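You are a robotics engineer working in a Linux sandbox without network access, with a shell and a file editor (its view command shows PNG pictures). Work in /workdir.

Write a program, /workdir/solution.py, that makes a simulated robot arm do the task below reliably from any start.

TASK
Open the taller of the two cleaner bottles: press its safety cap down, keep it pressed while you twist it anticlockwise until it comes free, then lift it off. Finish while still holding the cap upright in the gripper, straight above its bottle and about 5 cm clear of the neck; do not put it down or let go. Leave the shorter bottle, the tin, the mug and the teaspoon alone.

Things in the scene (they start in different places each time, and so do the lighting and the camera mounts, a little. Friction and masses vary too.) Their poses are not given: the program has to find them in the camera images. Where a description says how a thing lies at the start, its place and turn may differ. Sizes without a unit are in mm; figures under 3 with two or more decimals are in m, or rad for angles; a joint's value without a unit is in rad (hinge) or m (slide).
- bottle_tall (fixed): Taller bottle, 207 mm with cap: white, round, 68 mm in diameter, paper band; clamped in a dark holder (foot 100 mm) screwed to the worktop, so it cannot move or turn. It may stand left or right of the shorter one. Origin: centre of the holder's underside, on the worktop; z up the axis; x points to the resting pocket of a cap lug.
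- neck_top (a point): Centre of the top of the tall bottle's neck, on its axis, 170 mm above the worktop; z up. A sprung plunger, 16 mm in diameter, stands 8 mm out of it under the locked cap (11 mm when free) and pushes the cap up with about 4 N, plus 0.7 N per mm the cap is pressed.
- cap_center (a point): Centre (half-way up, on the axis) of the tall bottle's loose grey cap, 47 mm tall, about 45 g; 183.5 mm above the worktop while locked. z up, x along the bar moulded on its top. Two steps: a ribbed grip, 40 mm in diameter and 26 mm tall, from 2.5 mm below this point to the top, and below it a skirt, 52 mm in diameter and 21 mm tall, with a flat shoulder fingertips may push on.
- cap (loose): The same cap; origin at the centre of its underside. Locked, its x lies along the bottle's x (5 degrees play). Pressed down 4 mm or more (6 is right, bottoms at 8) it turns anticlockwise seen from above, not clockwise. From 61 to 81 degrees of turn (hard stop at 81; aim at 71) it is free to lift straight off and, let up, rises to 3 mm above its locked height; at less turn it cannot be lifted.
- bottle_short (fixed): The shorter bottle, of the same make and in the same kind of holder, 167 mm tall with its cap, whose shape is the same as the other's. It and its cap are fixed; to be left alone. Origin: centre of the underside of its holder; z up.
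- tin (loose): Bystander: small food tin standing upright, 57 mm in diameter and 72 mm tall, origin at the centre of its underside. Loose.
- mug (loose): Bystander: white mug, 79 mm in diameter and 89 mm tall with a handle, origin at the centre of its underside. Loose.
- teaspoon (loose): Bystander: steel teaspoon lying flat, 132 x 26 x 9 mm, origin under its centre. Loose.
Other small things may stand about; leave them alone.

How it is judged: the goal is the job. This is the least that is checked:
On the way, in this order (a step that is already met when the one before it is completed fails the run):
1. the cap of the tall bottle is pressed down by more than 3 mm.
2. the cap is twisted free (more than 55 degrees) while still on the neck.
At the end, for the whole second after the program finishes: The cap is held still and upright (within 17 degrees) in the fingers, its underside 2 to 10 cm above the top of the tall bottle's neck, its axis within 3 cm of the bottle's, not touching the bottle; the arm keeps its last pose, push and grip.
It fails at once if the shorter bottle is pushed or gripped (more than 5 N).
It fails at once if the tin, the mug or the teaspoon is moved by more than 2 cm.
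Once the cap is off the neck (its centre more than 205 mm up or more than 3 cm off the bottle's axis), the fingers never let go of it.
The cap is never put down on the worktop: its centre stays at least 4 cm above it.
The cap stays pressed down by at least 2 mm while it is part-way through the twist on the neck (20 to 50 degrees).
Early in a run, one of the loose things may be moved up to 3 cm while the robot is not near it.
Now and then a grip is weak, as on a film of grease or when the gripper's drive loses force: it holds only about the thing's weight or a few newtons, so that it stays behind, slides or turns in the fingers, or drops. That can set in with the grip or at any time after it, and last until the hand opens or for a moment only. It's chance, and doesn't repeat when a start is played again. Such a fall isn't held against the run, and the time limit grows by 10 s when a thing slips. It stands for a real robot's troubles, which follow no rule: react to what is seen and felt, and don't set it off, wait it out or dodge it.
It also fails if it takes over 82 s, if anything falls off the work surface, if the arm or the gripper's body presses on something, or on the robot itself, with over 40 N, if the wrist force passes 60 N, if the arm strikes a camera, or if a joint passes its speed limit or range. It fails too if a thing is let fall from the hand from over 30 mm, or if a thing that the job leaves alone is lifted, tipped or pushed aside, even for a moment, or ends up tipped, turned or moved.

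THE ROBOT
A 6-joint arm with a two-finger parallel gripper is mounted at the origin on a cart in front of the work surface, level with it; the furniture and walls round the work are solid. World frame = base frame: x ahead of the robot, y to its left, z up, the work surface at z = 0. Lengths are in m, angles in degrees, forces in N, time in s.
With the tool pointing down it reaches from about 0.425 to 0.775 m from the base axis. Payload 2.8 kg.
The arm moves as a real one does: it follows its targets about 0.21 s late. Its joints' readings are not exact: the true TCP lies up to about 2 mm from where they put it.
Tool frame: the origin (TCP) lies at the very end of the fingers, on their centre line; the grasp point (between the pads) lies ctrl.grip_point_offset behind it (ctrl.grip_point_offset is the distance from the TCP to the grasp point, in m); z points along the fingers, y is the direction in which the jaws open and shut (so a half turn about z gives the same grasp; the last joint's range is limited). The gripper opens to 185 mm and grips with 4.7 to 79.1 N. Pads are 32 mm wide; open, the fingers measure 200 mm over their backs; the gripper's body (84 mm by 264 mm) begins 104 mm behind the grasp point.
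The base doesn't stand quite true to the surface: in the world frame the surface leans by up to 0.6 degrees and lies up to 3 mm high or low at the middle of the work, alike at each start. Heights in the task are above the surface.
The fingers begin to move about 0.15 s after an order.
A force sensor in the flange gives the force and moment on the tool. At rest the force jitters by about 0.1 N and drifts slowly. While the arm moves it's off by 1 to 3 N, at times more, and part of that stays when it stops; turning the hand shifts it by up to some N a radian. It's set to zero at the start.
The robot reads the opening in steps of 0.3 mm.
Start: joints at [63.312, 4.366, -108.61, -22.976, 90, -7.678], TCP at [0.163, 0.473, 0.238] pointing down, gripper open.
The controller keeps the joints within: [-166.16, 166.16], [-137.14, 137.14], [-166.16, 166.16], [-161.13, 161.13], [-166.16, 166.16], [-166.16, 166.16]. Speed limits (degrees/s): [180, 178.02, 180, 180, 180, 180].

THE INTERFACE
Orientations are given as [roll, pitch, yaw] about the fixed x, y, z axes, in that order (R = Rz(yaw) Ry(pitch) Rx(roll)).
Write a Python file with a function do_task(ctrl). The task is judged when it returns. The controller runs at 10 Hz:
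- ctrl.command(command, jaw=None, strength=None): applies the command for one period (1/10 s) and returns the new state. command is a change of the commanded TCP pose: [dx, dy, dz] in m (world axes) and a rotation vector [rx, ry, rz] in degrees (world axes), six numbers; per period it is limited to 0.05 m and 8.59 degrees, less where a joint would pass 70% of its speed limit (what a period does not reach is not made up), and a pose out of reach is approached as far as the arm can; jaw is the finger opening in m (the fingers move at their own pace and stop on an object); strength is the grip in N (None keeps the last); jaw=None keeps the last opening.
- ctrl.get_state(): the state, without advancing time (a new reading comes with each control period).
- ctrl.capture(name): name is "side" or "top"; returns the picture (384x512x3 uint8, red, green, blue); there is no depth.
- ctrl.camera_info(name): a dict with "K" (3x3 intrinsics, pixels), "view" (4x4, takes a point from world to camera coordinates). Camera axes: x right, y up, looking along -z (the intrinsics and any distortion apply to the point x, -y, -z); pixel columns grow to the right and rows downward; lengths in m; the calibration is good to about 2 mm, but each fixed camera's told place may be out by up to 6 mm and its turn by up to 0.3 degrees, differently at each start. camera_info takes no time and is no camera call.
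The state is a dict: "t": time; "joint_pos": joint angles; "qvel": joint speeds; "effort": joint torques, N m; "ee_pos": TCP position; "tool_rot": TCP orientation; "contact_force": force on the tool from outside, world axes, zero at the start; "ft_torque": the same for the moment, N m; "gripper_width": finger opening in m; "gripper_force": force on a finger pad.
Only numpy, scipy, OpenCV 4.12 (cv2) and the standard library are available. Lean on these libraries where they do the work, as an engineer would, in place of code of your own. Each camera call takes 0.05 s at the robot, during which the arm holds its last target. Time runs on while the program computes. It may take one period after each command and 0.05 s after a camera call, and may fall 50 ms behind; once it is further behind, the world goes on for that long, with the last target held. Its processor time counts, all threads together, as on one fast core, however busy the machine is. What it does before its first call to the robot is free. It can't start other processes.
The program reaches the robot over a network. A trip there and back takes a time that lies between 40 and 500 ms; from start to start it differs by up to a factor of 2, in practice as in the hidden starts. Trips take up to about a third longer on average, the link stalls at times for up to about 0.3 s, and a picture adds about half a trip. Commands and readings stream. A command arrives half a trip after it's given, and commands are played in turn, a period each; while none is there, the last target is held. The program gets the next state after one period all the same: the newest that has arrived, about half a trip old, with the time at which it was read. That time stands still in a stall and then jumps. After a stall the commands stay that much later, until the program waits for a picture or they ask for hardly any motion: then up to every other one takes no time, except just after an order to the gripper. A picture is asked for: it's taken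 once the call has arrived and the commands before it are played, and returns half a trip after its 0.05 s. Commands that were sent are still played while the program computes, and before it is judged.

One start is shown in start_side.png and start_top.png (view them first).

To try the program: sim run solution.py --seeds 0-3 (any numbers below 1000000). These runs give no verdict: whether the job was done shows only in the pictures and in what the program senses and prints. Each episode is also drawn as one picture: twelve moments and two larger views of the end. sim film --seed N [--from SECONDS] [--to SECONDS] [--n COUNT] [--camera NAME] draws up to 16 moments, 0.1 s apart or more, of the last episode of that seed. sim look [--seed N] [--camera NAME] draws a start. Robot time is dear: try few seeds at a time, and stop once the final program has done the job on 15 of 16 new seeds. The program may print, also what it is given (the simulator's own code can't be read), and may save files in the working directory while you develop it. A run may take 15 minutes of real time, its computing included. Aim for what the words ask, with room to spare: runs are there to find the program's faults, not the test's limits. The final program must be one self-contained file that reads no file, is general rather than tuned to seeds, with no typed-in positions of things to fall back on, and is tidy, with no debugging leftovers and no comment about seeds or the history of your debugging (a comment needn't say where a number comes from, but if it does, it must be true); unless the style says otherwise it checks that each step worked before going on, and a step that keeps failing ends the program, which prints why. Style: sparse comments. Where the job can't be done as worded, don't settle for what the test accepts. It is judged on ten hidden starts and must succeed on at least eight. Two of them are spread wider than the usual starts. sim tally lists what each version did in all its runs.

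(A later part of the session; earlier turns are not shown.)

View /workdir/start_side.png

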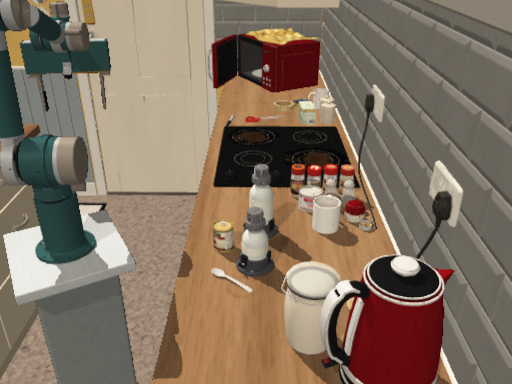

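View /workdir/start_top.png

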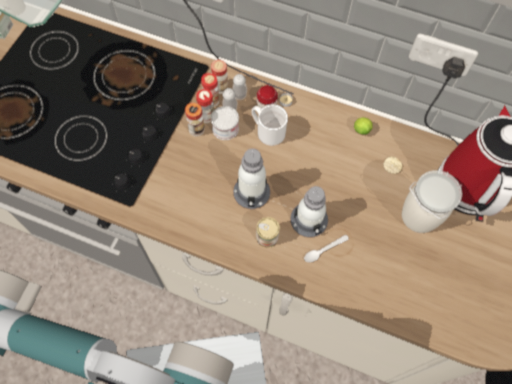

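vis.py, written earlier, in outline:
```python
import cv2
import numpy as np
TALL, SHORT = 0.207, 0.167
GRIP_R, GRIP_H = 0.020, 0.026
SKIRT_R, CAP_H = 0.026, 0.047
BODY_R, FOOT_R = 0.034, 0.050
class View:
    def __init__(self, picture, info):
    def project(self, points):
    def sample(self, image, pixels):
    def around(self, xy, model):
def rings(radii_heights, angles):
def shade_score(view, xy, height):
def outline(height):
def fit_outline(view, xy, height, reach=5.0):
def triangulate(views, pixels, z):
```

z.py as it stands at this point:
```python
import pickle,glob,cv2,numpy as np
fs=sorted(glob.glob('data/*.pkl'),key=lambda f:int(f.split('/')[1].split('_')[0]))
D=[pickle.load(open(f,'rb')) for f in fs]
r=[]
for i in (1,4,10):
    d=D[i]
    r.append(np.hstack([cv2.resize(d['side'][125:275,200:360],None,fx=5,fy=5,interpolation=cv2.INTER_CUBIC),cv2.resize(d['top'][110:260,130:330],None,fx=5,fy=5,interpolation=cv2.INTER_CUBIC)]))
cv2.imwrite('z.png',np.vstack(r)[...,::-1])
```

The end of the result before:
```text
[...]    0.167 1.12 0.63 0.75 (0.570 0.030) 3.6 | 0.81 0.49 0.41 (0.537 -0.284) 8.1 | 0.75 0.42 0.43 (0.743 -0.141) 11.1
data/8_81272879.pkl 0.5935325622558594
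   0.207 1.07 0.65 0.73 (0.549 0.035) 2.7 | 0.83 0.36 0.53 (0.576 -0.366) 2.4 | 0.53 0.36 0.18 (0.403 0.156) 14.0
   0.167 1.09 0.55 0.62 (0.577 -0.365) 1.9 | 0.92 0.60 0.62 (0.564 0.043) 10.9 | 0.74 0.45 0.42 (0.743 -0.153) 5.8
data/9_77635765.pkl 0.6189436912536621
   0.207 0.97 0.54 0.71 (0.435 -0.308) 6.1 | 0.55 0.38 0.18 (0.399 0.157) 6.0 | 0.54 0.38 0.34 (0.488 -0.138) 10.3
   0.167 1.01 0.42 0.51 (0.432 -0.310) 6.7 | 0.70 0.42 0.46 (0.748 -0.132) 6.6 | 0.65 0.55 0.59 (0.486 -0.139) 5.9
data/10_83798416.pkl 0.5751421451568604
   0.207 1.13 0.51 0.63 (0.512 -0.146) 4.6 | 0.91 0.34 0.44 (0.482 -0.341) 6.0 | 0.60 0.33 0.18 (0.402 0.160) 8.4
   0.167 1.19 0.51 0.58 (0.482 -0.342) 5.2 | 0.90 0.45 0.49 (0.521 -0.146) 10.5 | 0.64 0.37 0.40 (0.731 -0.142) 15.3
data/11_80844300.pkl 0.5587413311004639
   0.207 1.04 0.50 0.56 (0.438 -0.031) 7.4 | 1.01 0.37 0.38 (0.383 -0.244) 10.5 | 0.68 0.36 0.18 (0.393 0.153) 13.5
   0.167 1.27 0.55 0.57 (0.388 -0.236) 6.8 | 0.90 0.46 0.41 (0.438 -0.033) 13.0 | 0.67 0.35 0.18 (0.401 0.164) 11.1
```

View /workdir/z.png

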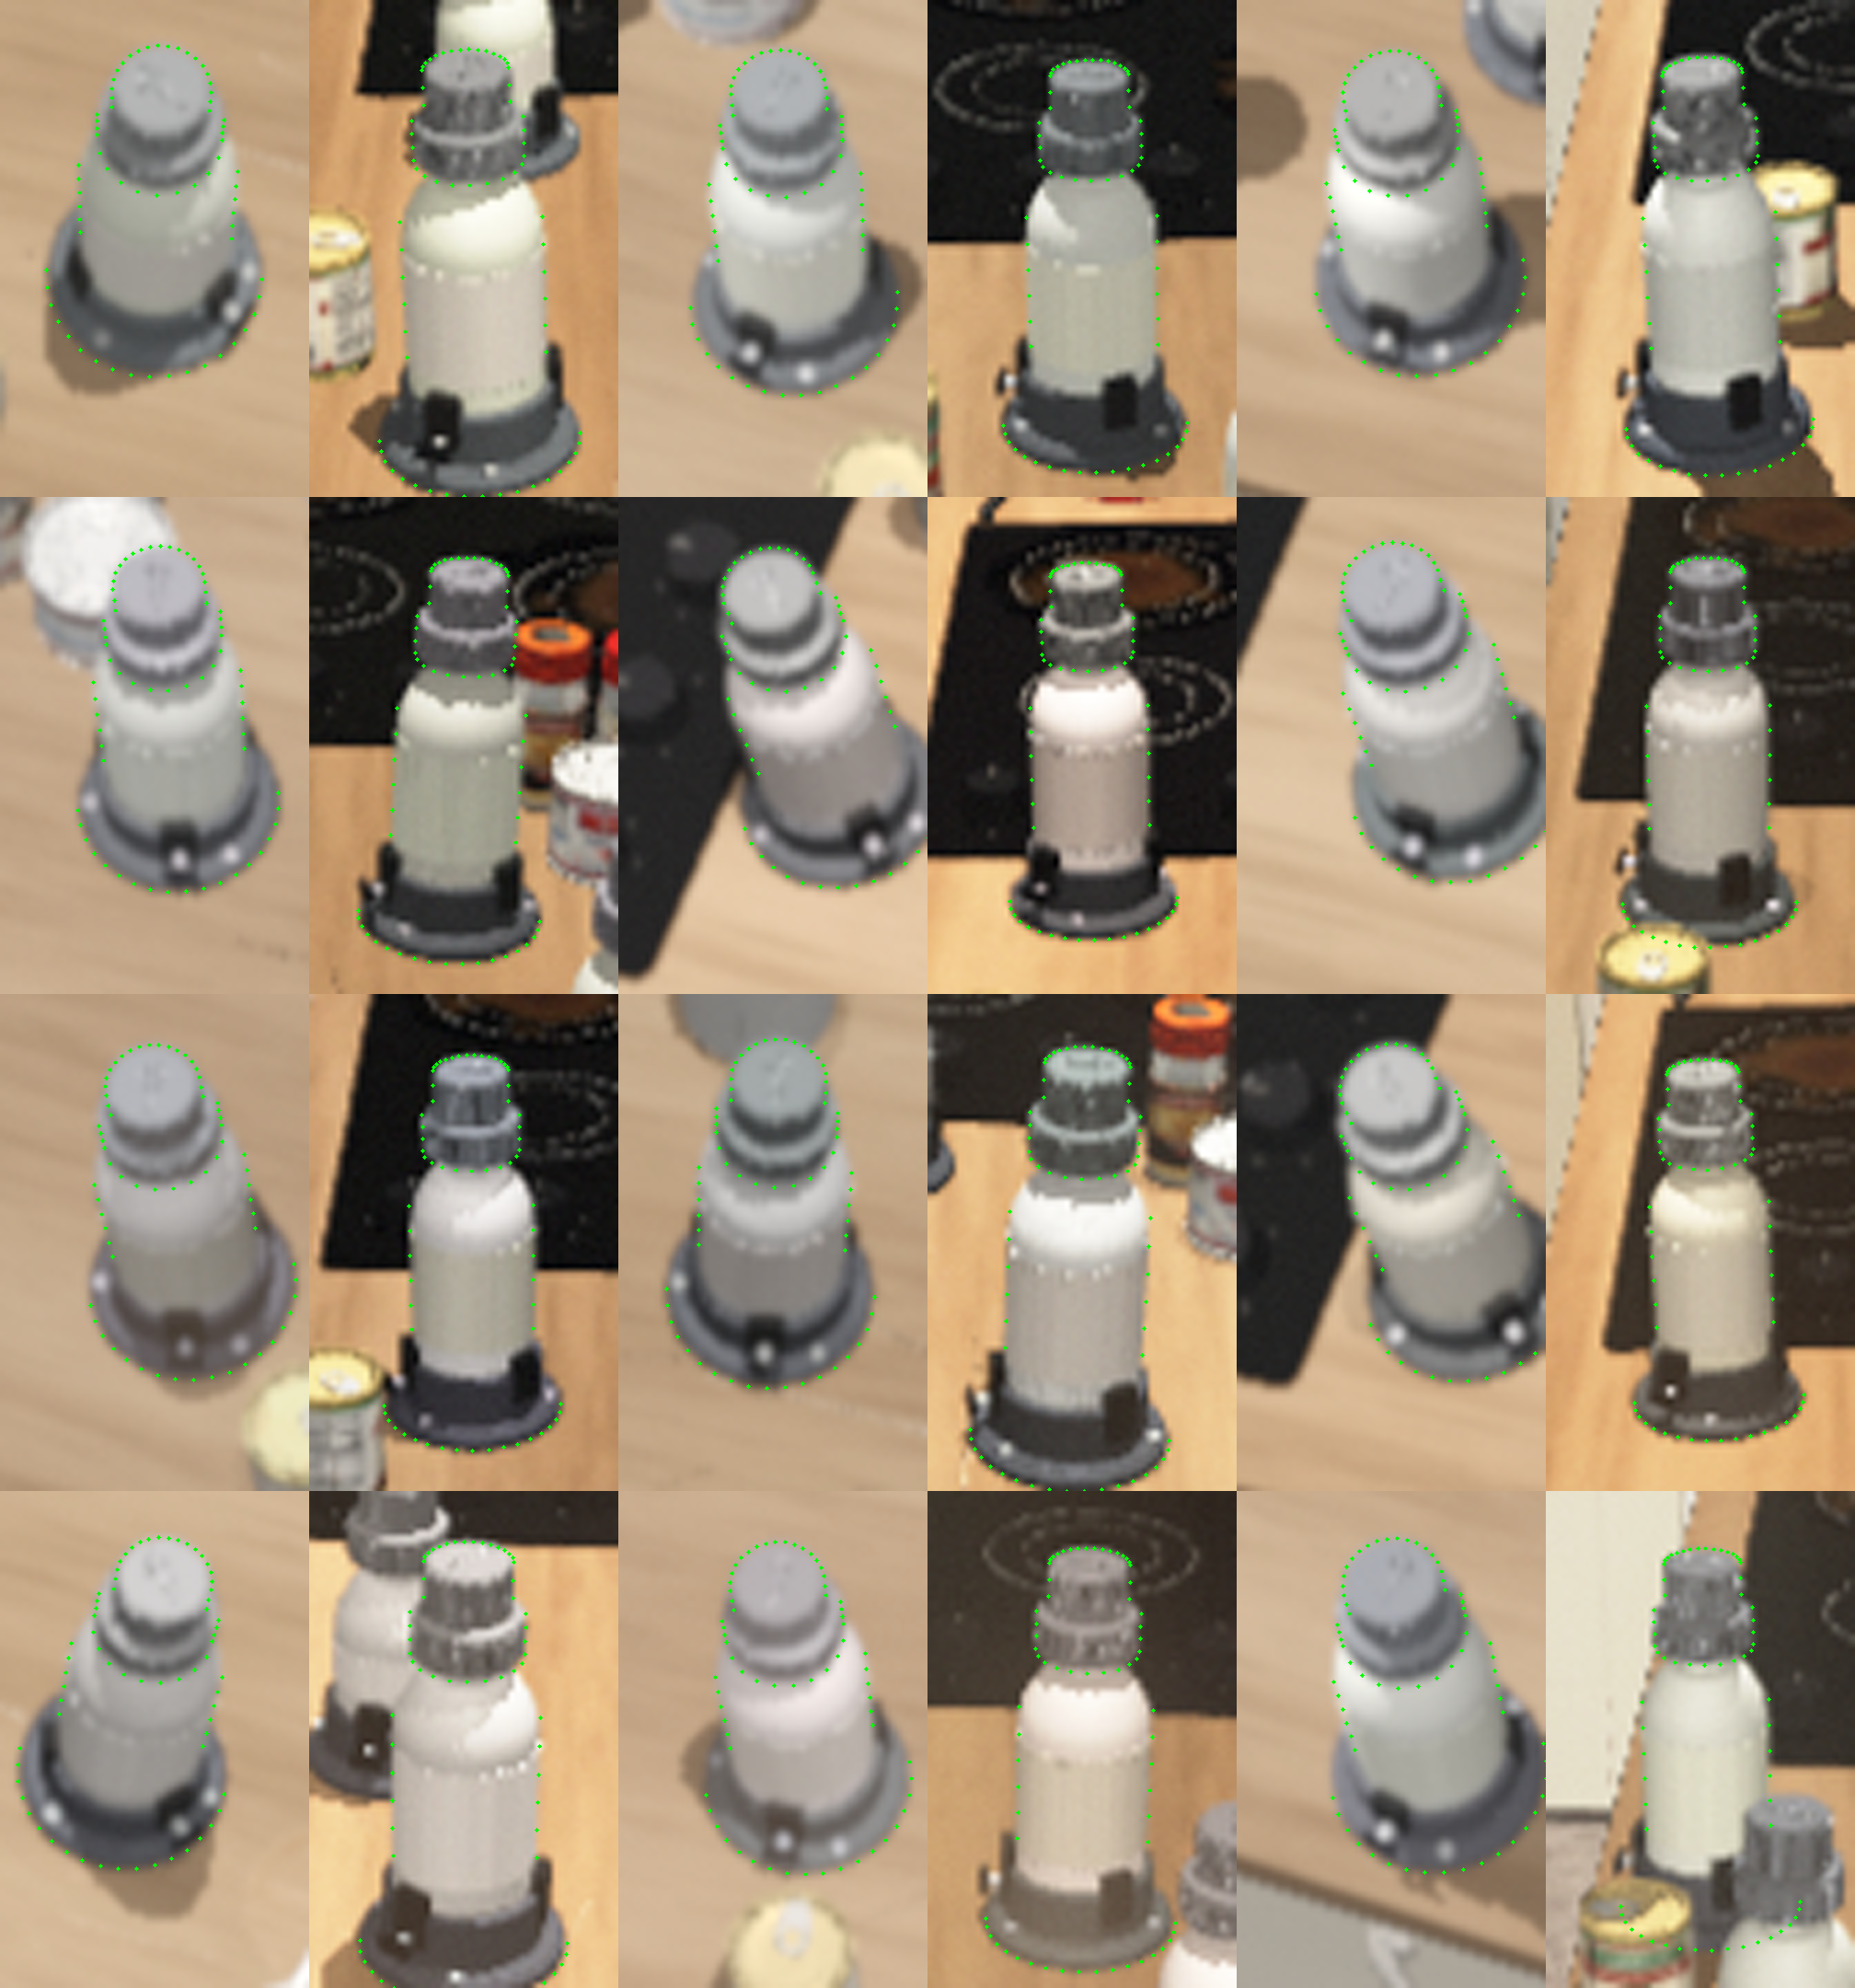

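```bash
cd /workdir; sim look --seed 2 --camera foo; cat > z.py <<'E'
import pickle,glob,cv2,numpy as np
from vis import *
fs=sorted(glob.glob('data/*.pkl'),key=lambda f:int(f.split('/')[1].split('_')[0]))
D=[pickle.load(open(f,'rb')) for f in fs]
def back(v,p,z):
    r=np.array([v.P[i]-p[i]*v.P[2] for i in (0,1)]);return np.linalg.solve(r[:,:2],-r[:,3]-r[:,2]*z)
d=D[4];t=View(d['top'],d['top_info'])
for z in(.5,.6,.65,.7,.75): print(z,back(t,(30,55),z),back(t,(56,28),z),back(t,(0,55),z))
print('hob',back(t,(127,228),0),back(t,(188,85),0),'wall',back(t,(300,103),0),back(t,(450,135),0))
d=D[2];s=View(d['side'],d['side_info'])
for z in(.5,.55,.6,.65): print(z,back(s,(285,8),z),back(s,(365,3),z))
cv2.imwrite('z.png',np.hstack([cv2.resize(D[4]['top'][:200,:250],None,fx=3,fy=3),cv2.resize(D[9]['side'][:200,150:450],None,fx=3,fy=3)])[...,::-1])
E
python3 z.py
```

View /workdir/z.png

```text
0.5 [0.7031064  0.18723421] [0.76107715 0.13228779] [0.71712555 0.24446029]
0.6 [0.60771016 0.15597266] [0.65872274 0.1076214 ] [0.6200466  0.20632994]
0.65 [0.56001204 0.14034188] [0.60754553 0.0952882 ] [0.57150713 0.18726477]
0.7 [0.51231392 0.1247111 ] [0.55636832 0.08295501] [0.52296765 0.1681996 ]
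0.75 [0.4646158  0.10908032] [0.50519111 0.07062181] [0.47442818 0.14913442]
hob [0.52479776 0.12636537] [ 0.94787716 -0.11657412] wall [ 0.80339811 -0.4285009 ] [ 0.59311052 -0.81760657]
0.5 [1.14571837 0.64331222] [1.52694215 0.56789093]
0.55 [0.9160284  0.29160887] [1.22537412 0.23040794]
0.6 [ 0.68633843 -0.06009448] [ 0.92380609 -0.10707506]
0.65 [ 0.45664846 -0.41179783] [ 0.62223807 -0.44455806]
refused: cameras: side, top
```

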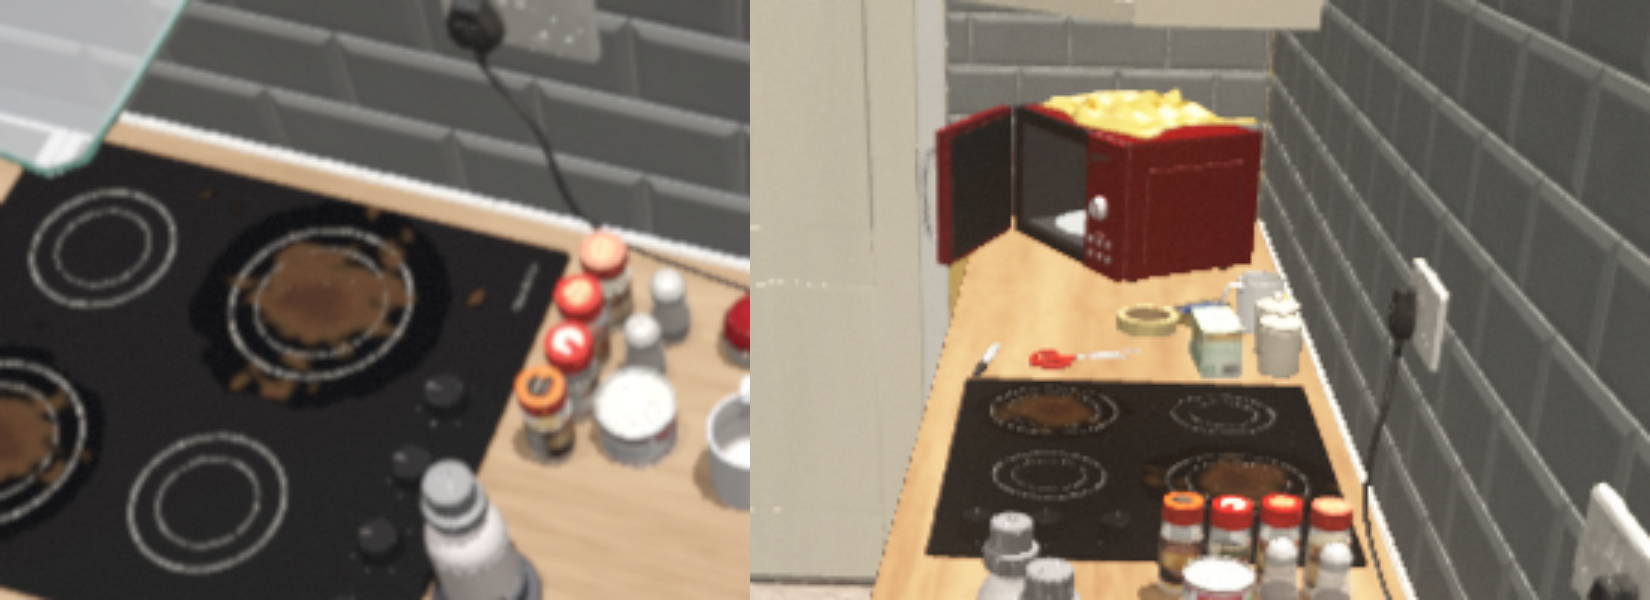

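```bash
cd /workdir; cat vis.py > e1.py; cat >> e1.py <<'E'

from scipy.spatial.transform import Rotation as Rot
class Arm:
    def __init__(s,ctrl):
        s.ctrl=ctrl; s.st=ctrl.get_state()
        s.pos=np.array(s.st['ee_pos']); s.yaw=s.st['tool_rot'][2]; s.log=False; s.t0=0
    def step(s,d=(0,0,0),dy=0,jaw=None,strength=None):
        s.st=st=s.ctrl.command([*d,0,0,dy],jaw,strength); s.pos=s.pos+d; s.yaw+=dy
        if s.log:
            print('%.2f c %s %.1f | e %s %.1f | F %s M %s w %.1f g %.1f'%(st['t'],np.round((s.pos-s.o)*1e3,1),s.yaw,np.round((st['ee_pos']-s.o)*1e3,2),st['tool_rot'][2],np.round(st['contact_force'],1),np.round(st['ft_torque'],2),st['gripper_width']*1e3,st['gripper_force']))
    def wait(s,n,**k):
        for i in range(n): s.step(**k)
    def move(s,p,yaw,n,**k):
        p0,y0=s.pos.copy(),s.yaw
        for u in np.arange(1,n+1)/n:
            u=u*u*(3-2*u); s.step(p0+(p-p0)*u-s.pos,y0+(yaw-y0)*u-s.yaw,**k)
def do_task(ctrl):
    np.set_printoptions(suppress=True)
    V=[View(ctrl.capture(n),ctrl.camera_info(n)) for n in('top','side')]
    c=max(find_bottles(V)[TALL],key=lambda c:c[0]+2*c[1]+c[2]); xy=c[3]; print(xy)
    a=Arm(ctrl); a.o=np.append(xy,0)
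    az0=np.arctan2(a.pos[1],a.pos[0]); az1=np.arctan2(xy[1],xy[0]); r0=np.hypot(*a.pos[:2]); r1=np.hypot(*xy); y0=a.yaw
    y1=np.degrees(az1)-10
    for u in np.arange(1,36)/35:
        u=u*u*(3-2*u); az=az0+(az1-az0)*u; r=r0+(r1-r0)*u**4
        a.step(np.array([r*np.cos(az),r*np.sin(az),0.243])-a.pos,y0+(y1-y0)*u-a.yaw,jaw=0.085,strength=5)
    a.wait(5); a.move(np.append(xy,0.193),y1,12); a.wait(5); a.log=True; print(a.st)
    for k in range(2):
        a.wait(3); f0=a.st['contact_force']; a.wait(18,jaw=0.03)
        j=np.array([np.sin(np.radians(a.yaw)),-np.cos(np.radians(a.yaw)),0])
        e=np.sign((a.st['contact_force']-f0)@j)*(a.st['gripper_width']-0.040)/2
        print('e',e); a.move(a.pos+j*e,a.yaw,5); a.wait(10)
        a.wait(6,jaw=0.07)
        if k==0:
            a.log=False; a.move(a.pos,a.yaw-90,18); a.wait(6); a.log=True
    a.wait(8,jaw=0.044)
    f0=a.st['contact_force']
    for i in range(50):
        a.step((0,0,-0.0005))
        if a.st['contact_force'][2]-f0[2]>4.5: break
    a.wait(10)
    a.wait(10,jaw=0.03,strength=30)
E
sim run e1.py --seeds 1
```

```text
seed 1: ran (25.35 s, 0.4 s of it while the program computed)
  peaks (forces smoothed over 0.04 s; joint_speed as a share of its limit): {'wrist_N': 6.45, 'joint_speed': 0.41}
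  printed:
    [ 0.41034731 -0.2285622 ]
    {'t': 7.275, 'joint_pos': array([ -37.23765555,    2.98258976, -119.64008193,  -32.57583809,
             90.00001203,    1.88111604]), 'qvel': array([ 0.01788077,  2.76529726, -4.07490392, -6.79603947, -0.0261946 ,
            0.00539837]), 'effort': array([ -4.74771368, -10.75480644,  11.26228551,  -8.24652208,
            -0.02587243,   0.68310298]), 'ee_pos': array([ 0.41044435, -0.22803875,  0.19760215]), 'tool_rot': array([179.99847468,   0.04680876, -39.11877221]), 'contact_force': array([-8.45612102,  2.5557772 , -0.10598942]), 'ft_torque': array([-0.01488332,  0.04774678, -0.08767849]), 'gripper_force': 0.0, 'gripper_width': 0.08496000000000001}
    7.38 c [  0.   0. 193.] -39.1 | e [  0.11   0.51 195.32] -39.1 | F [-8.9  2.7  0.7] M [-0.02  0.04 -0.1 ] w 85.0 g 0.0
    7.47 c [  0.   0. 193.] -39.1 | e [  0.2    0.45 194.54] -39.1 | F [-9.1  3.1  0.7] M [-0.01  0.05 -0.1 ] w 85.0 g 0.0
    7.58 c [  0.   0. 193.] -39.1 | e [  0.28   0.38 194.26] -39.1 | F [-9.1  3.1  0.7] M [-0.02  0.04 -0.09] w 85.0 g 0.0
    7.69 c [  0.   0. 193.] -39.1 | e [  0.3    0.37 194.08] -39.1 | F [-8.9  3.1  0.4] M [-0.01  0.04 -0.09] w 85.0 g 0.0
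    7.78 c [  0.   0. 193.] -39.1 | e [  0.28   0.39 193.99] -39.1 | F [-8.8  3.   0.8] M [-0.02  0.05 -0.09] w 85.0 g 0.0
    7.90 c [  0.   0. 193.] -39.1 | e [  0.26   0.4  193.89] -39.1 | F [-8.7  3.1  0.8] M [-0.02  0.04 -0.09] w 85.0 g 0.0
    7.99 c [  0.   0. 193.] -39.1 | e [  0.25   0.41 193.86] -39.1 | F [-8.5  3.1  1.1] M [-0.02  0.04 -0.09] w 85.0 g 0.0
    8.07 c [  0.   0. 193.] -39.1 | e [  0.24   0.42 193.83] -39.1 | F [-8.6  3.1  0.9] M [-0.02  0.04 -0.08] w 85.0 g 0.0
    8.18 c [  0.   0. 193.] -39.1 | e [  0.23   0.42 193.81] -39.1 | F [-8.6  3.2  1. ] M [-0.02  0.04 -0.09] w 85.0 g 0.0
    8.29 c [  0.   0. 193.] -39.1 | e [  0.23   0.42 193.8 ] -39.1 | F [-8.6  3.1  1. ] M [-0.02  0.03 -0.09] w 76.0 g 0.0
    8.35 c [  0.   0. 193.] -39.1 | e [  0.22   0.43 193.8 ] -39.1 | F [-8.6  3.   0.9] M [-0.03  0.04 -0.09] w 66.2 g 0.0
    8.48 c [  0.   0. 193.] -39.1 | e [  0.18   0.25 193.86] -39.1 | F [-10.1   0.1   2.5] M [-0.85  0.5  -0.08] w 41.5 g 1.9
    8.58 c [  0.   0. 193.] -39.1 | e [  0.14   0.1  193.88] -39.1 | F [-10.1   1.6   2.6] M [-0.41  0.38 -0.08] w 40.0 g 5.0
    8.68 c [  0.   0. 193.] -39.1 | e [  0.13   0.1  193.88] -39.1 | F [-10.1   1.5   2.7] M [-0.41  0.38 -0.07] w 40.0 g 5.0
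    8.78 c [  0.   0. 193.] -39.1 | e [  0.13   0.1  193.88] -39.1 | F [-10.2   1.5   2.4] M [-0.41  0.38 -0.08] w 40.0 g 5.0
    8.88 c [  0.   0. 193.] -39.1 | e [  0.14   0.1  193.88] -39.1 | F [-10.1   1.5   2.7] M [-0.41  0.39 -0.08] w 40.0 g 5.0
    8.99 c [  0.   0. 193.] -39.1 | e [  0.13   0.11 193.87] -39.1 | F [-10.    1.7   2.6] M [-0.41  0.37 -0.08] w 40.0 g 5.0
    9.07 c [  0.   0. 193.] -39.1 | e [  0.13   0.1  193.88] -39.1 | F [-10.2   1.5   2.7] M [-0.41  0.37 -0.08] w 40.0 g 5.0
    9.20 c [  0.   0. 193.] -39.1 | e [  0.13   0.1  193.87] -39.1 | F [-10.1   1.6   2.5] M [-0.41  0.38 -0.08] w 40.0 g 5.0
    9.28 c [  0.   0. 193.] -39.1 | e [  0.13   0.1  193.88] -39.1 | F [-10.    1.7   2.6] M [-0.41  0.38 -0.08] w 40.0 g 5.0
    9.38 c [  0.   0. 193.] -39.1 | e [  0.14   0.1  193.88] -39.1 | F [-10.2   1.5   2.7] M [-0.41  0.38 -0.08] w 40.0 g 5.0
    e 1.5999999999998654e-05
    9.49 c [ -0.  -0. 193.] -39.1 | e [  0.13   0.11 193.87] -39.1 | F [-10.1   1.7   2.6] M [-0.41  0.38 -0.09] w 40.0 g 5.0
    9.59 c [ -0.  -0. 193.] -39.1 | e [  0.14   0.1  193.88] -39.1 | F [-10.    1.5   2.7] M [-0.41  0.37 -0.08] w 40.0 g 5.0
    9.67 c [ -0.  -0. 193.] -39.1 | e [  0.14   0.1  193.88] -39.1 | F [-10.    1.6   2.6] M [-0.41  0.38 -0.08] w 40.0 g 5.0
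    9.77 c [ -0.  -0. 193.] -39.1 | e [  0.14   0.1  193.88] -39.1 | F [-9.9  1.5  2.8] M [-0.41  0.38 -0.08] w 40.0 g 5.0
    9.87 c [ -0.  -0. 193.] -39.1 | e [  0.14   0.1  193.88] -39.1 | F [-10.1   1.4   2.6] M [-0.41  0.38 -0.08] w 40.0 g 5.0
    9.95 c [ -0.  -0. 193.] -39.1 | e [  0.13   0.1  193.88] -39.1 | F [-10.2   1.6   2.7] M [-0.41  0.38 -0.08] w 40.0 g 5.0
    10.10 c [ -0.  -0. 193.] -39.1 | e [  0.14   0.1  193.88] -39.1 | F [-10.2   1.6   2.5] M [-0.41  0.38 -0.08] w 40.0 g 5.0
    10.20 c [ -0.  -0. 193.] -39.1 | e [  0.13   0.1  193.88] -39.1 | F [-10.    1.4   2.8] M [-0.41  0.37 -0.08] w 40.0 g 5.0
    10.30 c [ -0.  -0. 193.] -39.1 | e [  0.13   0.1  193.87] -39.1 | F [-10.2   1.6   2.7] M [-0.41  0.38 -0.08] w 40.0 g 5.0
    10.35 c [ -0.  -0. 193.] -39.1 | e [  0.13   0.1  193.88] -39.1 | F [-10.3   1.5   2.7] M [-0.41  0.38 -0.07] w 40.0 g 5.0
    10.41 c [ -0.  -0. 193.] -39.1 | e [  0.14   0.1  193.88] -39.1 | F [-10.1   1.7   2.8] M [-0.41  0.38 -0.08] w 40.0 g 5.0
    10.58 c [ -0.  -0. 193.] -39.1 | e [  0.13   0.1  193.87] -39.1 | F [-10.    1.4   2.7] M [-0.41  0.38 -0.08] w 40.0 g 5.0
    10.67 c [ -0.  -0. 193.] -39.1 | e [  0.13   0.1  193.88] -39.1 | F [-10.1   1.6   2.8] M [-0.41  0.38 -0.08] w 40.0 g 5.0
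    10.79 c [ -0.  -0. 193.] -39.1 | e [  0.13   0.1  193.88] -39.1 | F [-10.    1.5   2.8] M [-0.41  0.38 -0.08] w 40.0 g 5.0
    10.88 c [ -0.  -0. 193.] -39.1 | e [  0.13   0.1  193.88] -39.1 | F [-10.1   1.6   2.6] M [-0.41  0.38 -0.08] w 40.0 g 5.0
    10.97 c [ -0.  -0. 193.] -39.1 | e [  0.13   0.1  193.87] -39.1 | F [-10.    1.5   2.9] M [-0.41  0.38 -0.08] w 40.0 g 5.0
    11.10 c [ -0.  -0. 193.] -39.1 | e [  0.13   0.1  193.88] -39.1 | F [-10.    1.5   2.8] M [-0.41  0.38 -0.08] w 40.0 g 5.0
    11.19 c [ -0.  -0. 193.] -39.1 | e [  0.13   0.1  193.88] -39.1 | F [-10.    1.6   2.7] M [-0.41  0.38 -0.08] w 40.0 g 5.0
    11.25 c [ -0.  -0. 193.] -39.1 | e [  0.14   0.11 193.88] -39.1 | F [-10.    1.6   2.7] M [-0.41  0.38 -0.08] w 40.0 g 5.0
    11.39 c [ -0.  -0. 193.] -39.1 | e [  0.14   0.1  193.88] -39.1 | F [-9.9  1.5  2.6] M [-0.42  0.37 -0.07] w 40.0 g 5.0
    11.47 c [ -0.  -0. 193.] -39.1 | e [  0.13   0.11 193.88] -39.1 | F [-10.1   1.4   2.7] M [-0.41  0.38 -0.08] w 40.0 g 5.0
    13.99 c [ -0.  -0. 193.] -129.1 | e [  0.15   0.17 193.85] -128.4 | F [-4.5 10.3  0. ] M [ 0.03  0.04 -0.19] w 70.0 g 0.0
    14.08 c [ -0.  -0. 193.] -129.1 | e [  0.15   0.16 193.86] -128.8 | F [-4.6 10.5  0.4] M [ 0.03  0.05 -0.2 ] w 70.0 g 0.0
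    14.11 c [ -0.  -0. 193.] -129.1 | e [  0.15   0.17 193.85] -128.9 | F [-4.7 10.3  0.3] M [ 0.03  0.04 -0.18] w 70.0 g 0.0
    14.29 c [ -0.  -0. 193.] -129.1 | e [  0.23   0.26 193.86] -129.1 | F [-4.6 10.8  0.4] M [ 0.03  0.05 -0.19] w 70.0 g 0.0
    14.38 c [ -0.  -0. 193.] -129.1 | e [  0.23   0.27 193.85] -129.1 | F [-4.9 10.4  0.3] M [ 0.03  0.05 -0.2 ] w 70.0 g 0.0
    14.50 c [ -0.  -0. 193.] -129.1 | e [  0.23   0.27 193.85] -129.1 | F [-4.9 10.7  0. ] M [ 0.02  0.05 -0.19] w 70.0 g 0.0
    14.60 c [ -0.  -0. 193.] -129.1 | e [  0.23   0.26 193.85] -129.1 | F [-4.8 10.5  0.2] M [ 0.03  0.04 -0.18] w 70.0 g 0.0
    14.69 c [ -0.  -0. 193.] -129.1 | e [  0.23   0.27 193.85] -129.1 | F [-4.8 10.4  0. ] M [ 0.02  0.05 -0.19] w 70.0 g 0.0
    14.78 c [ -0.  -0. 193.] -129.1 | e [  0.22   0.27 193.85] -129.1 | F [-4.8 10.4  0.3] M [ 0.02  0.03 -0.19] w 64.8 g 0.0
    14.89 c [ -0.  -0. 193.] -129.1 | e [  0.23   0.26 193.86] -129.1 | F [-4.7 10.5 -0.1] M [ 0.02  0.04 -0.19] w 46.7 g 0.0
    14.98 c [ -0.  -0. 193.] -129.1 | e [  0.28   0.21 193.93] -129.1 | F [-3.2  8.6  1.9] M [-0.45 -0.36 -0.17] w 39.7 g 5.0
    15.07 c [ -0.  -0. 193.] -129.1 | e [  0.28   0.21 193.93] -129.1 | F [-3.2  8.5  1.9] M [-0.46 -0.38 -0.17] w 39.7 g 5.0
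    15.17 c [ -0.  -0. 193.] -129.1 | e [  0.27   0.21 193.93] -129.1 | F [-3.3  8.4  1.8] M [-0.46 -0.39 -0.17] w 39.7 g 5.0
    15.22 c [ -0.  -0. 193.] -129.1 | e [  0.27   0.2  193.93] -129.1 | F [-3.2  8.4  1.8] M [-0.45 -0.39 -0.17] w 39.7 g 5.0
    15.35 c [ -0.  -0. 193.] -129.1 | e [  0.28   0.21 193.93] -129.1 | F [-3.2  8.5  1.9] M [-0.46 -0.38 -0.18] w 39.7 g 5.0
    15.47 c [ -0.  -0. 193.] -129.1 | e [  0.27   0.21 193.92] -129.1 | F [-3.1  8.3  1.8] M [-0.46 -0.38 -0.17] w 39.7 g 5.0
    15.53 c [ -0.  -0. 193.] -129.1 | e [  0.28   0.21 193.93] -129.1 | F [-3.2  8.4  1.7] M [-0.46 -0.39 -0.18] w 39.7 g 5.0
    15.63 c [ -0.  -0. 193.] -129.1 | e [  0.28   0.21 193.93] -129.1 | F [-3.2  8.3  1.6] M [-0.46 -0.39 -0.18] w 39.7 g 5.0
    15.73 c [ -0.  -0. 193.] -129.1 | e [  0.28   0.21 193.93] -129.1 | F [-3.1  8.5  1.7] M [-0.46 -0.39 -0.18] w 39.7 g 5.0
    15.89 c [ -0.  -0. 193.] -129.1 | e [  0.27   0.21 193.93] -129.1 | F [-3.3  8.4  1.6] M [-0.46 -0.39 -0.17] w 39.7 g 5.0
    16.00 c [ -0.  -0. 193.] -129.1 | e [  0.27   0.2  193.93] -129.1 | F [-3.3  8.3  1.7] M [-0.46 -0.38 -0.17] w 39.7 g 5.0
    e 0.00012799999999999964
    16.09 c [ -0.  -0. 193.] -129.1 | e [  0.28   0.21 193.93] -129.1 | F [-3.4  8.3  1.7] M [-0.46 -0.38 -0.17] w 39.7 g 5.0
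    16.19 c [ -0.   0. 193.] -129.1 | e [  0.27   0.21 193.93] -129.1 | F [-3.2  8.3  1.8] M [-0.46 -0.39 -0.18] w 39.7 g 5.0
    16.27 c [ -0.1   0.  193. ] -129.1 | e [  0.28   0.21 193.93] -129.1 | F [-3.4  8.4  1.8] M [-0.46 -0.38 -0.17] w 39.7 g 5.0
    16.37 c [ -0.1   0.1 193. ] -129.1 | e [  0.27   0.21 193.92] -129.1 | F [-3.3  8.3  1.8] M [-0.46 -0.38 -0.18] w 39.7 g 5.0
    16.48 c [ -0.1   0.1 193. ] -129.1 | e [  0.27   0.21 193.93] -129.1 | F [-3.3  8.4  1.8] M [-0.46 -0.38 -0.17] w 39.7 g 5.0
    16.59 c [ -0.1   0.1 193. ] -129.1 | e [  0.28   0.2  193.93] -129.1 | F [-3.3  8.4  1.7] M [-0.45 -0.39 -0.18] w 39.7 g 5.0
    16.68 c [ -0.1   0.1 193. ] -129.1 | e [  0.27   0.21 193.93] -129.1 | F [-3.4  8.3  1.6] M [-0.47 -0.39 -0.17] w 39.7 g 5.0
    16.78 c [ -0.1   0.1 193. ] -129.1 | e [  0.27   0.2  193.93] -129.1 | F [-3.5  8.3  1.7] M [-0.47 -0.39 -0.17] w 39.7 g 5.0
    16.90 c [ -0.1   0.1 193. ] -129.1 | e [  0.28   0.2  193.93] -129.1 | F [-3.2  8.4  1.8] M [-0.46 -0.39 -0.18] w 39.7 g 5.0
    16.98 c [ -0.1   0.1 193. ] -129.1 | e [  0.28   0.2  193.93] -129.1 | F [-3.3  8.3  1.6] M [-0.46 -0.38 -0.18] w 39.7 g 5.0
    17.06 c [ -0.1   0.1 193. ] -129.1 | e [  0.28   0.21 193.93] -129.1 | F [-3.4  8.3  2. ] M [-0.46 -0.39 -0.17] w 39.7 g 5.0
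    17.20 c [ -0.1   0.1 193. ] -129.1 | e [  0.28   0.21 193.93] -129.1 | F [-3.2  8.3  1.8] M [-0.45 -0.39 -0.17] w 39.7 g 5.0
    17.26 c [ -0.1   0.1 193. ] -129.1 | e [  0.28   0.21 193.92] -129.1 | F [-3.4  8.3  1.7] M [-0.45 -0.37 -0.18] w 39.7 g 5.0
    17.39 c [ -0.1   0.1 193. ] -129.1 | e [  0.24   0.23 193.89] -129.1 | F [-2.   7.7  3.4] M [-0.62 -0.67 -0.17] w 39.7 g 5.0
    17.50 c [ -0.1   0.1 193. ] -129.1 | e [  0.25   0.23 193.89] -129.1 | F [-2.1  7.8  3.3] M [-0.62 -0.68 -0.18] w 39.7 g 5.0
    17.58 c [ -0.1   0.1 193. ] -129.1 | e [  0.27   0.3  193.88] -129.1 | F [-2.3  6.9  2.7] M [-0.86 -0.6  -0.17] w 39.7 g 5.0
    17.68 c [ -0.1   0.1 193. ] -129.1 | e [  0.29   0.33 193.89] -129.1 | F [-3.   6.7  2.4] M [-0.93 -0.56 -0.17] w 39.7 g 5.0
    17.80 c [ -0.1   0.1 193. ] -129.1 | e [  0.29   0.33 193.88] -129.1 | F [-3.   6.6  2.3] M [-0.95 -0.54 -0.18] w 39.7 g 5.0
    17.88 c [ -0.1   0.1 193. ] -129.1 | e [  0.26   0.39 193.83] -129.1 | F [-1.5  6.5  4. ] M [-0.99 -0.83 -0.17] w 39.7 g 5.0
    17.99 c [ -0.1   0.1 193. ] -129.1 | e [  0.27   0.43 193.82] -129.1 | F [-1.8  6.3  3.5] M [-1.06 -0.81 -0.17] w 39.7 g 5.0
    18.10 c [ -0.1   0.1 193. ] -129.1 | e [  0.27   0.43 193.82] -129.1 | F [-1.6  6.3  3.6] M [-1.05 -0.81 -0.17] w 39.7 g 5.0
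    18.19 c [ -0.1   0.1 193. ] -129.1 | e [ -0.33   1.11 192.92] -129.1 | F [-4.5  9.9  0.6] M [ 0.04  0.06 -0.18] w 50.1 g 0.0
    18.29 c [ -0.1   0.1 193. ] -129.1 | e [ -0.51   1.37 192.63] -129.1 | F [-4.6  9.3  0.4] M [ 0.01  0.05 -0.17] w 66.0 g 0.0
    18.36 c [ -0.1   0.1 193. ] -129.1 | e [ -0.49   1.39 192.64] -129.1 | F [-4.7  9.4  0.6] M [ 0.01  0.05 -0.18] w 69.1 g 0.0
    18.43 c [ -0.1   0.1 193. ] -129.1 | e [ -0.49   1.4  192.63] -129.1 | F [-4.8  9.4  0.7] M [ 0.01  0.04 -0.17] w 69.7 g 0.0
    18.51 c [ -0.1   0.1 193. ] -129.1 | e [ -0.49   1.39 192.64] -129.1 | F [-4.9  9.2  0.6] M [ 0.01  0.05 -0.17] w 70.0 g 0.0
    18.65 c [ -0.1   0.1 193. ] -129.1 | e [ -0.49   1.4  192.64] -129.1 | F [-4.8  9.4  0.5] M [ 0.01  0.05 -0.17] w 70.0 g 0.0
    18.71 c [ -0.1   0.1 193. ] -129.1 | e [ -0.49   1.39 192.64] -129.1 | F [-4.8  9.1  0.5] M [ 0.01  0.04 -0.16] w 69.7 g 0.0
    18.88 c [ -0.1   0.1 193. ] -129.1 | e [ -0.49   1.4  192.63] -129.1 | F [-4.9  9.2  0.5] M [ 0.01  0.05 -0.18] w 47.5 g 0.0
    18.98 c [ -0.1   0.1 192.5] -129.1 | e [ -0.49   1.4  192.64] -129.1 | F [-4.8  9.2  0.4] M [ 0.01  0.05 -0.17] w 44.4 g 0.0
    19.08 c [ -0.1   0.1 192. ] -129.1 | e [ -0.49   1.39 192.65] -129.1 | F [-4.8  9.3  0.6] M [ 0.01  0.06 -0.17] w 44.1 g 0.0
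    19.19 c [ -0.1   0.1 191.5] -129.1 | e [ -0.5    1.4  192.63] -129.1 | F [-4.7  9.3  0.5] M [ 0.01  0.05 -0.17] w 44.1 g 0.0
    19.30 c [ -0.1   0.1 191. ] -129.1 | e [ -0.49   1.4  192.64] -129.1 | F [-4.9  9.2  0.5] M [ 0.01  0.05 -0.17] w 44.1 g 0.0
    19.39 c [ -0.1   0.1 190.5] -129.1 | e [ -0.49   1.4  192.64] -129.1 | F [-4.7  9.2  0.5] M [ 0.02  0.05 -0.17] w 44.1 g 0.0
    19.49 c [ -0.1   0.1 190. ] -129.1 | e [ -0.49   1.39 192.64] -129.1 | F [-4.6  9.2  0.6] M [ 0.02  0.05 -0.17] w 44.1 g 0.0
    19.60 c [ -0.1   0.1 189.5] -129.1 | e [ -0.49   1.4  192.64] -129.1 | F [-4.7  9.2  0.6] M [ 0.01  0.05 -0.17] w 44.1 g 0.0
    19.67 c [ -0.1   0.1 189. ] -129.1 | e [ -0.49   1.4  192.64] -129.1 | F [-4.8  9.2  0.5] M [ 0.02  0.05 -0.17] w 44.1 g 0.0
    19.75 c [ -0.1   0.1 188.5] -129.1 | e [ -0.59   1.48 192.49] -129.1 | F [-4.9  8.8  0.7] M [ 0.01  0.04 -0.17] w 44.1 g 0.0
    19.84 c [ -0.1   0.1 188. ] -129.1 | e [ -0.55   1.45 191.95] -129.1 | F [-4.8  8.8  0.3] M [ 0.01  0.05 -0.17] w 44.1 g 0.0
    19.98 c [ -0.1   0.1 187.5] -129.1 | e [ -0.18   1.15 191.38] -129.1 | F [-4.9  9.1  0.3] M [ 0.02  0.05 -0.17] w 44.1 g 0.0
    20.07 c [ -0.1   0.1 187. ] -129.1 | e [  0.     1.02 190.95] -129.1 | F [-5.2  9.2  0.1] M [ 0.02  0.04 -0.17] w 44.1 g 0.0
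    20.13 c [ -0.1   0.1 186.5] -129.1 | e [  0.07   0.97 190.7 ] -129.1 | F [-5.1  9.6  0.2] M [ 0.02  0.05 -0.17] w 44.1 g 0.0
    20.28 c [ -0.1   0.1 186. ] -129.1 | e [  0.18   0.89 190.01] -129.1 | F [-5.1  9.6 -0. ] M [ 0.03  0.04 -0.18] w 44.1 g 0.0
    20.39 c [ -0.1   0.1 185.5] -129.1 | e [  0.22   0.85 189.51] -129.1 | F [-4.6  9.8 -0. ] M [ 0.02  0.04 -0.18] w 44.1 g 0.0
    20.48 c [ -0.1   0.1 185. ] -129.1 | e [  0.24   0.84 189.06] -129.1 | F [-4.6  9.6 -0.4] M [ 0.02  0.04 -0.18] w 44.1 g 0.0
    20.58 c [ -0.1   0.1 184.5] -129.1 | e [  0.26   0.83 188.58] -129.1 | F [-4.6  9.2  0.2] M [ 0.02  0.04 -0.17] w 44.1 g 0.0
    20.66 c [ -0.1   0.1 184. ] -129.1 | e [  0.27   0.82 188.21] -129.1 | F [-4.6  8.9  0.3] M [ 0.02  0.05 -0.17] w 44.1 g 0.0
    20.80 c [ -0.1   0.1 183.5] -129.1 | e [  0.27   0.82 187.53] -129.1 | F [-4.8  8.8  0.7] M [ 0.    0.05 -0.17] w 44.1 g 0.0
    20.89 c [ -0.1   0.1 183. ] -129.1 | e [  0.29   0.81 187.12] -129.1 | F [-5.   8.8  0.2] M [ 0.02  0.05 -0.17] w 44.1 g 0.0
    20.96 c [ -0.1   0.1 182.5] -129.1 | e [  0.29   0.81 186.8 ] -129.1 | F [-4.8  9.4  0.2] M [ 0.02  0.05 -0.18] w 44.1 g 0.0
    21.06 c [ -0.1   0.1 182. ] -129.1 | e [  0.29   0.8  186.31] -129.1 | F [-4.8  9.2  0.7] M [ 0.01  0.05 -0.17] w 44.1 g 0.0
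    21.18 c [ -0.1   0.1 181.5] -129.1 | e [  0.29   0.81 185.68] -129.1 | F [-4.3  9.1 -0. ] M [ 0.02  0.04 -0.16] w 44.1 g 0.0
    21.25 c [ -0.1   0.1 181. ] -129.1 | e [  0.28   0.81 185.35] -129.1 | F [-4.3  9.2  0. ] M [ 0.02  0.05 -0.17] w 44.1 g 0.0
    21.38 c [ -0.1   0.1 180.5] -129.1 | e [  0.31   0.78 184.72] -129.1 | F [-4.5  9.3  0.9] M [-0.03  0.03 -0.17] w 44.1 g 0.3
    21.48 c [ -0.1   0.1 180. ] -129.1 | e [  0.48   0.64 184.54] -129.1 | F [-6.2 10.6  4.2] M [ 0.18  0.44 -0.2 ] w 44.1 g 1.8
    21.60 c [ -0.1   0.1 179.5] -129.1 | e [  0.55   0.6  184.09] -129.1 | F [-6.3 10.5  5. ] M [ 0.23  0.48 -0.2 ] w 44.1 g 2.2
    21.68 c [ -0.1   0.1 179.5] -129.1 | e [  0.54   0.6  183.69] -129.1 | F [-6.2 10.5  5.4] M [ 0.19  0.44 -0.19] w 44.1 g 2.3
    21.77 c [ -0.1   0.1 179.5] -129.1 | e [  0.53   0.61 183.12] -129.1 | F [-5.5 10.4  5.5] M [ 0.14  0.39 -0.19] w 44.1 g 2.5
    21.90 c [ -0.1   0.1 179.5] -129.1 | e [  0.54   0.6  182.48] -129.1 | F [-6.2 10.6  6.3] M [ 0.14  0.4  -0.19] w 44.1 g 2.7
    22.00 c [ -0.1   0.1 179.5] -129.1 | e [  0.54   0.59 181.99] -129.1 | F [-6.5 10.5  5.9] M [ 0.17  0.44 -0.2 ] w 44.1 g 2.8
    22.03 c [ -0.1   0.1 179.5] -129.1 | e [  0.55   0.59 181.84] -129.1 | F [-6.4 10.8  5.8] M [ 0.18  0.45 -0.19] w 44.1 g 2.8
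    22.11 c [ -0.1   0.1 179.5] -129.1 | e [  0.55   0.59 181.48] -129.1 | F [-6.3 11.   6.2] M [ 0.19  0.48 -0.19] w 44.1 g 2.9
    22.27 c [ -0.1   0.1 179.5] -129.1 | e [  0.57   0.58 180.92] -129.1 | F [-6.1 10.5  6.8] M [ 0.2   0.5  -0.18] w 44.1 g 3.1
    22.38 c [ -0.1   0.1 179.5] -129.1 | e [  0.57   0.57 180.8 ] -129.1 | F [-6.4 10.4  6.6] M [ 0.17  0.47 -0.19] w 44.1 g 3.0
    22.50 c [ -0.1   0.1 179.5] -129.1 | e [  0.58   0.57 180.75] -129.1 | F [-6.5 10.7  6.7] M [ 0.19  0.48 -0.18] w 44.1 g 3.0
    22.56 c [ -0.1   0.1 179.5] -129.1 | e [  0.58   0.56 180.75] -129.1 | F [-6.3 10.5  6.8] M [ 0.19  0.49 -0.18] w 44.1 g 3.0
    22.68 c [ -0.1   0.1 179.5] -129.1 | e [  0.58   0.57 180.73] -129.1 | F [-6.4 10.7  6.8] M [ 0.19  0.49 -0.19] w 44.1 g 3.0
    22.77 c [ -0.1   0.1 179.5] -129.1 | e [  0.58   0.57 180.73] -129.1 | F [-6.3 10.8  6.6] M [ 0.19  0.49 -0.18] w 44.1 g 3.0
    22.88 c [ -0.1   0.1 179.5] -129.1 | e [  0.58   0.57 180.73] -129.1 | F [-6.4 10.9  6.8] M [ 0.19  0.5  -0.18] w 44.1 g 3.0
    22.95 c [ -0.1   0.1 179.5] -129.1 | e [  0.58   0.57 180.73] -129.1 | F [-6.4 10.9  6.8] M [ 0.19  0.49 -0.18] w 44.1 g 3.0
    23.08 c [ -0.1   0.1 179.5] -129.1 | e [  0.58   0.57 180.72] -129.1 | F [-6.4 10.9  6.7] M [ 0.19  0.5  -0.19] w 44.1 g 3.0
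    23.20 c [ -0.1   0.1 179.5] -129.1 | e [  0.58   0.57 180.73] -129.1 | F [-6.5 10.9  6.8] M [ 0.19  0.49 -0.19] w 44.1 g 3.0
    23.24 c [ -0.1   0.1 179.5] -129.1 | e [  0.68   0.51 180.82] -129.1 | F [-4.9 10.1  6.6] M [ 0.03  0.14 -0.18] w 40.9 g 3.1
    23.34 c [ -0.1   0.1 179.5] -129.1 | e [  0.74   0.41 180.89] -129.1 | F [-4.9 10.8  6.6] M [ 0.24  0.09 -0.17] w 39.5 g 30.3
    23.50 c [ -0.1   0.1 179.5] -129.1 | e [  0.73   0.41 180.89] -129.1 | F [-4.9 10.9  6.6] M [ 0.24  0.09 -0.17] w 39.5 g 30.4
    23.60 c [ -0.1   0.1 179.5] -129.1 | e [  0.74   0.41 180.89] -129.1 | F [-4.7 10.8  6.7] M [ 0.24  0.09 -0.17] w 39.5 g 30.4
seed 1 drawn, picture: /workdir/pics/film_13_1.png
1 run
```

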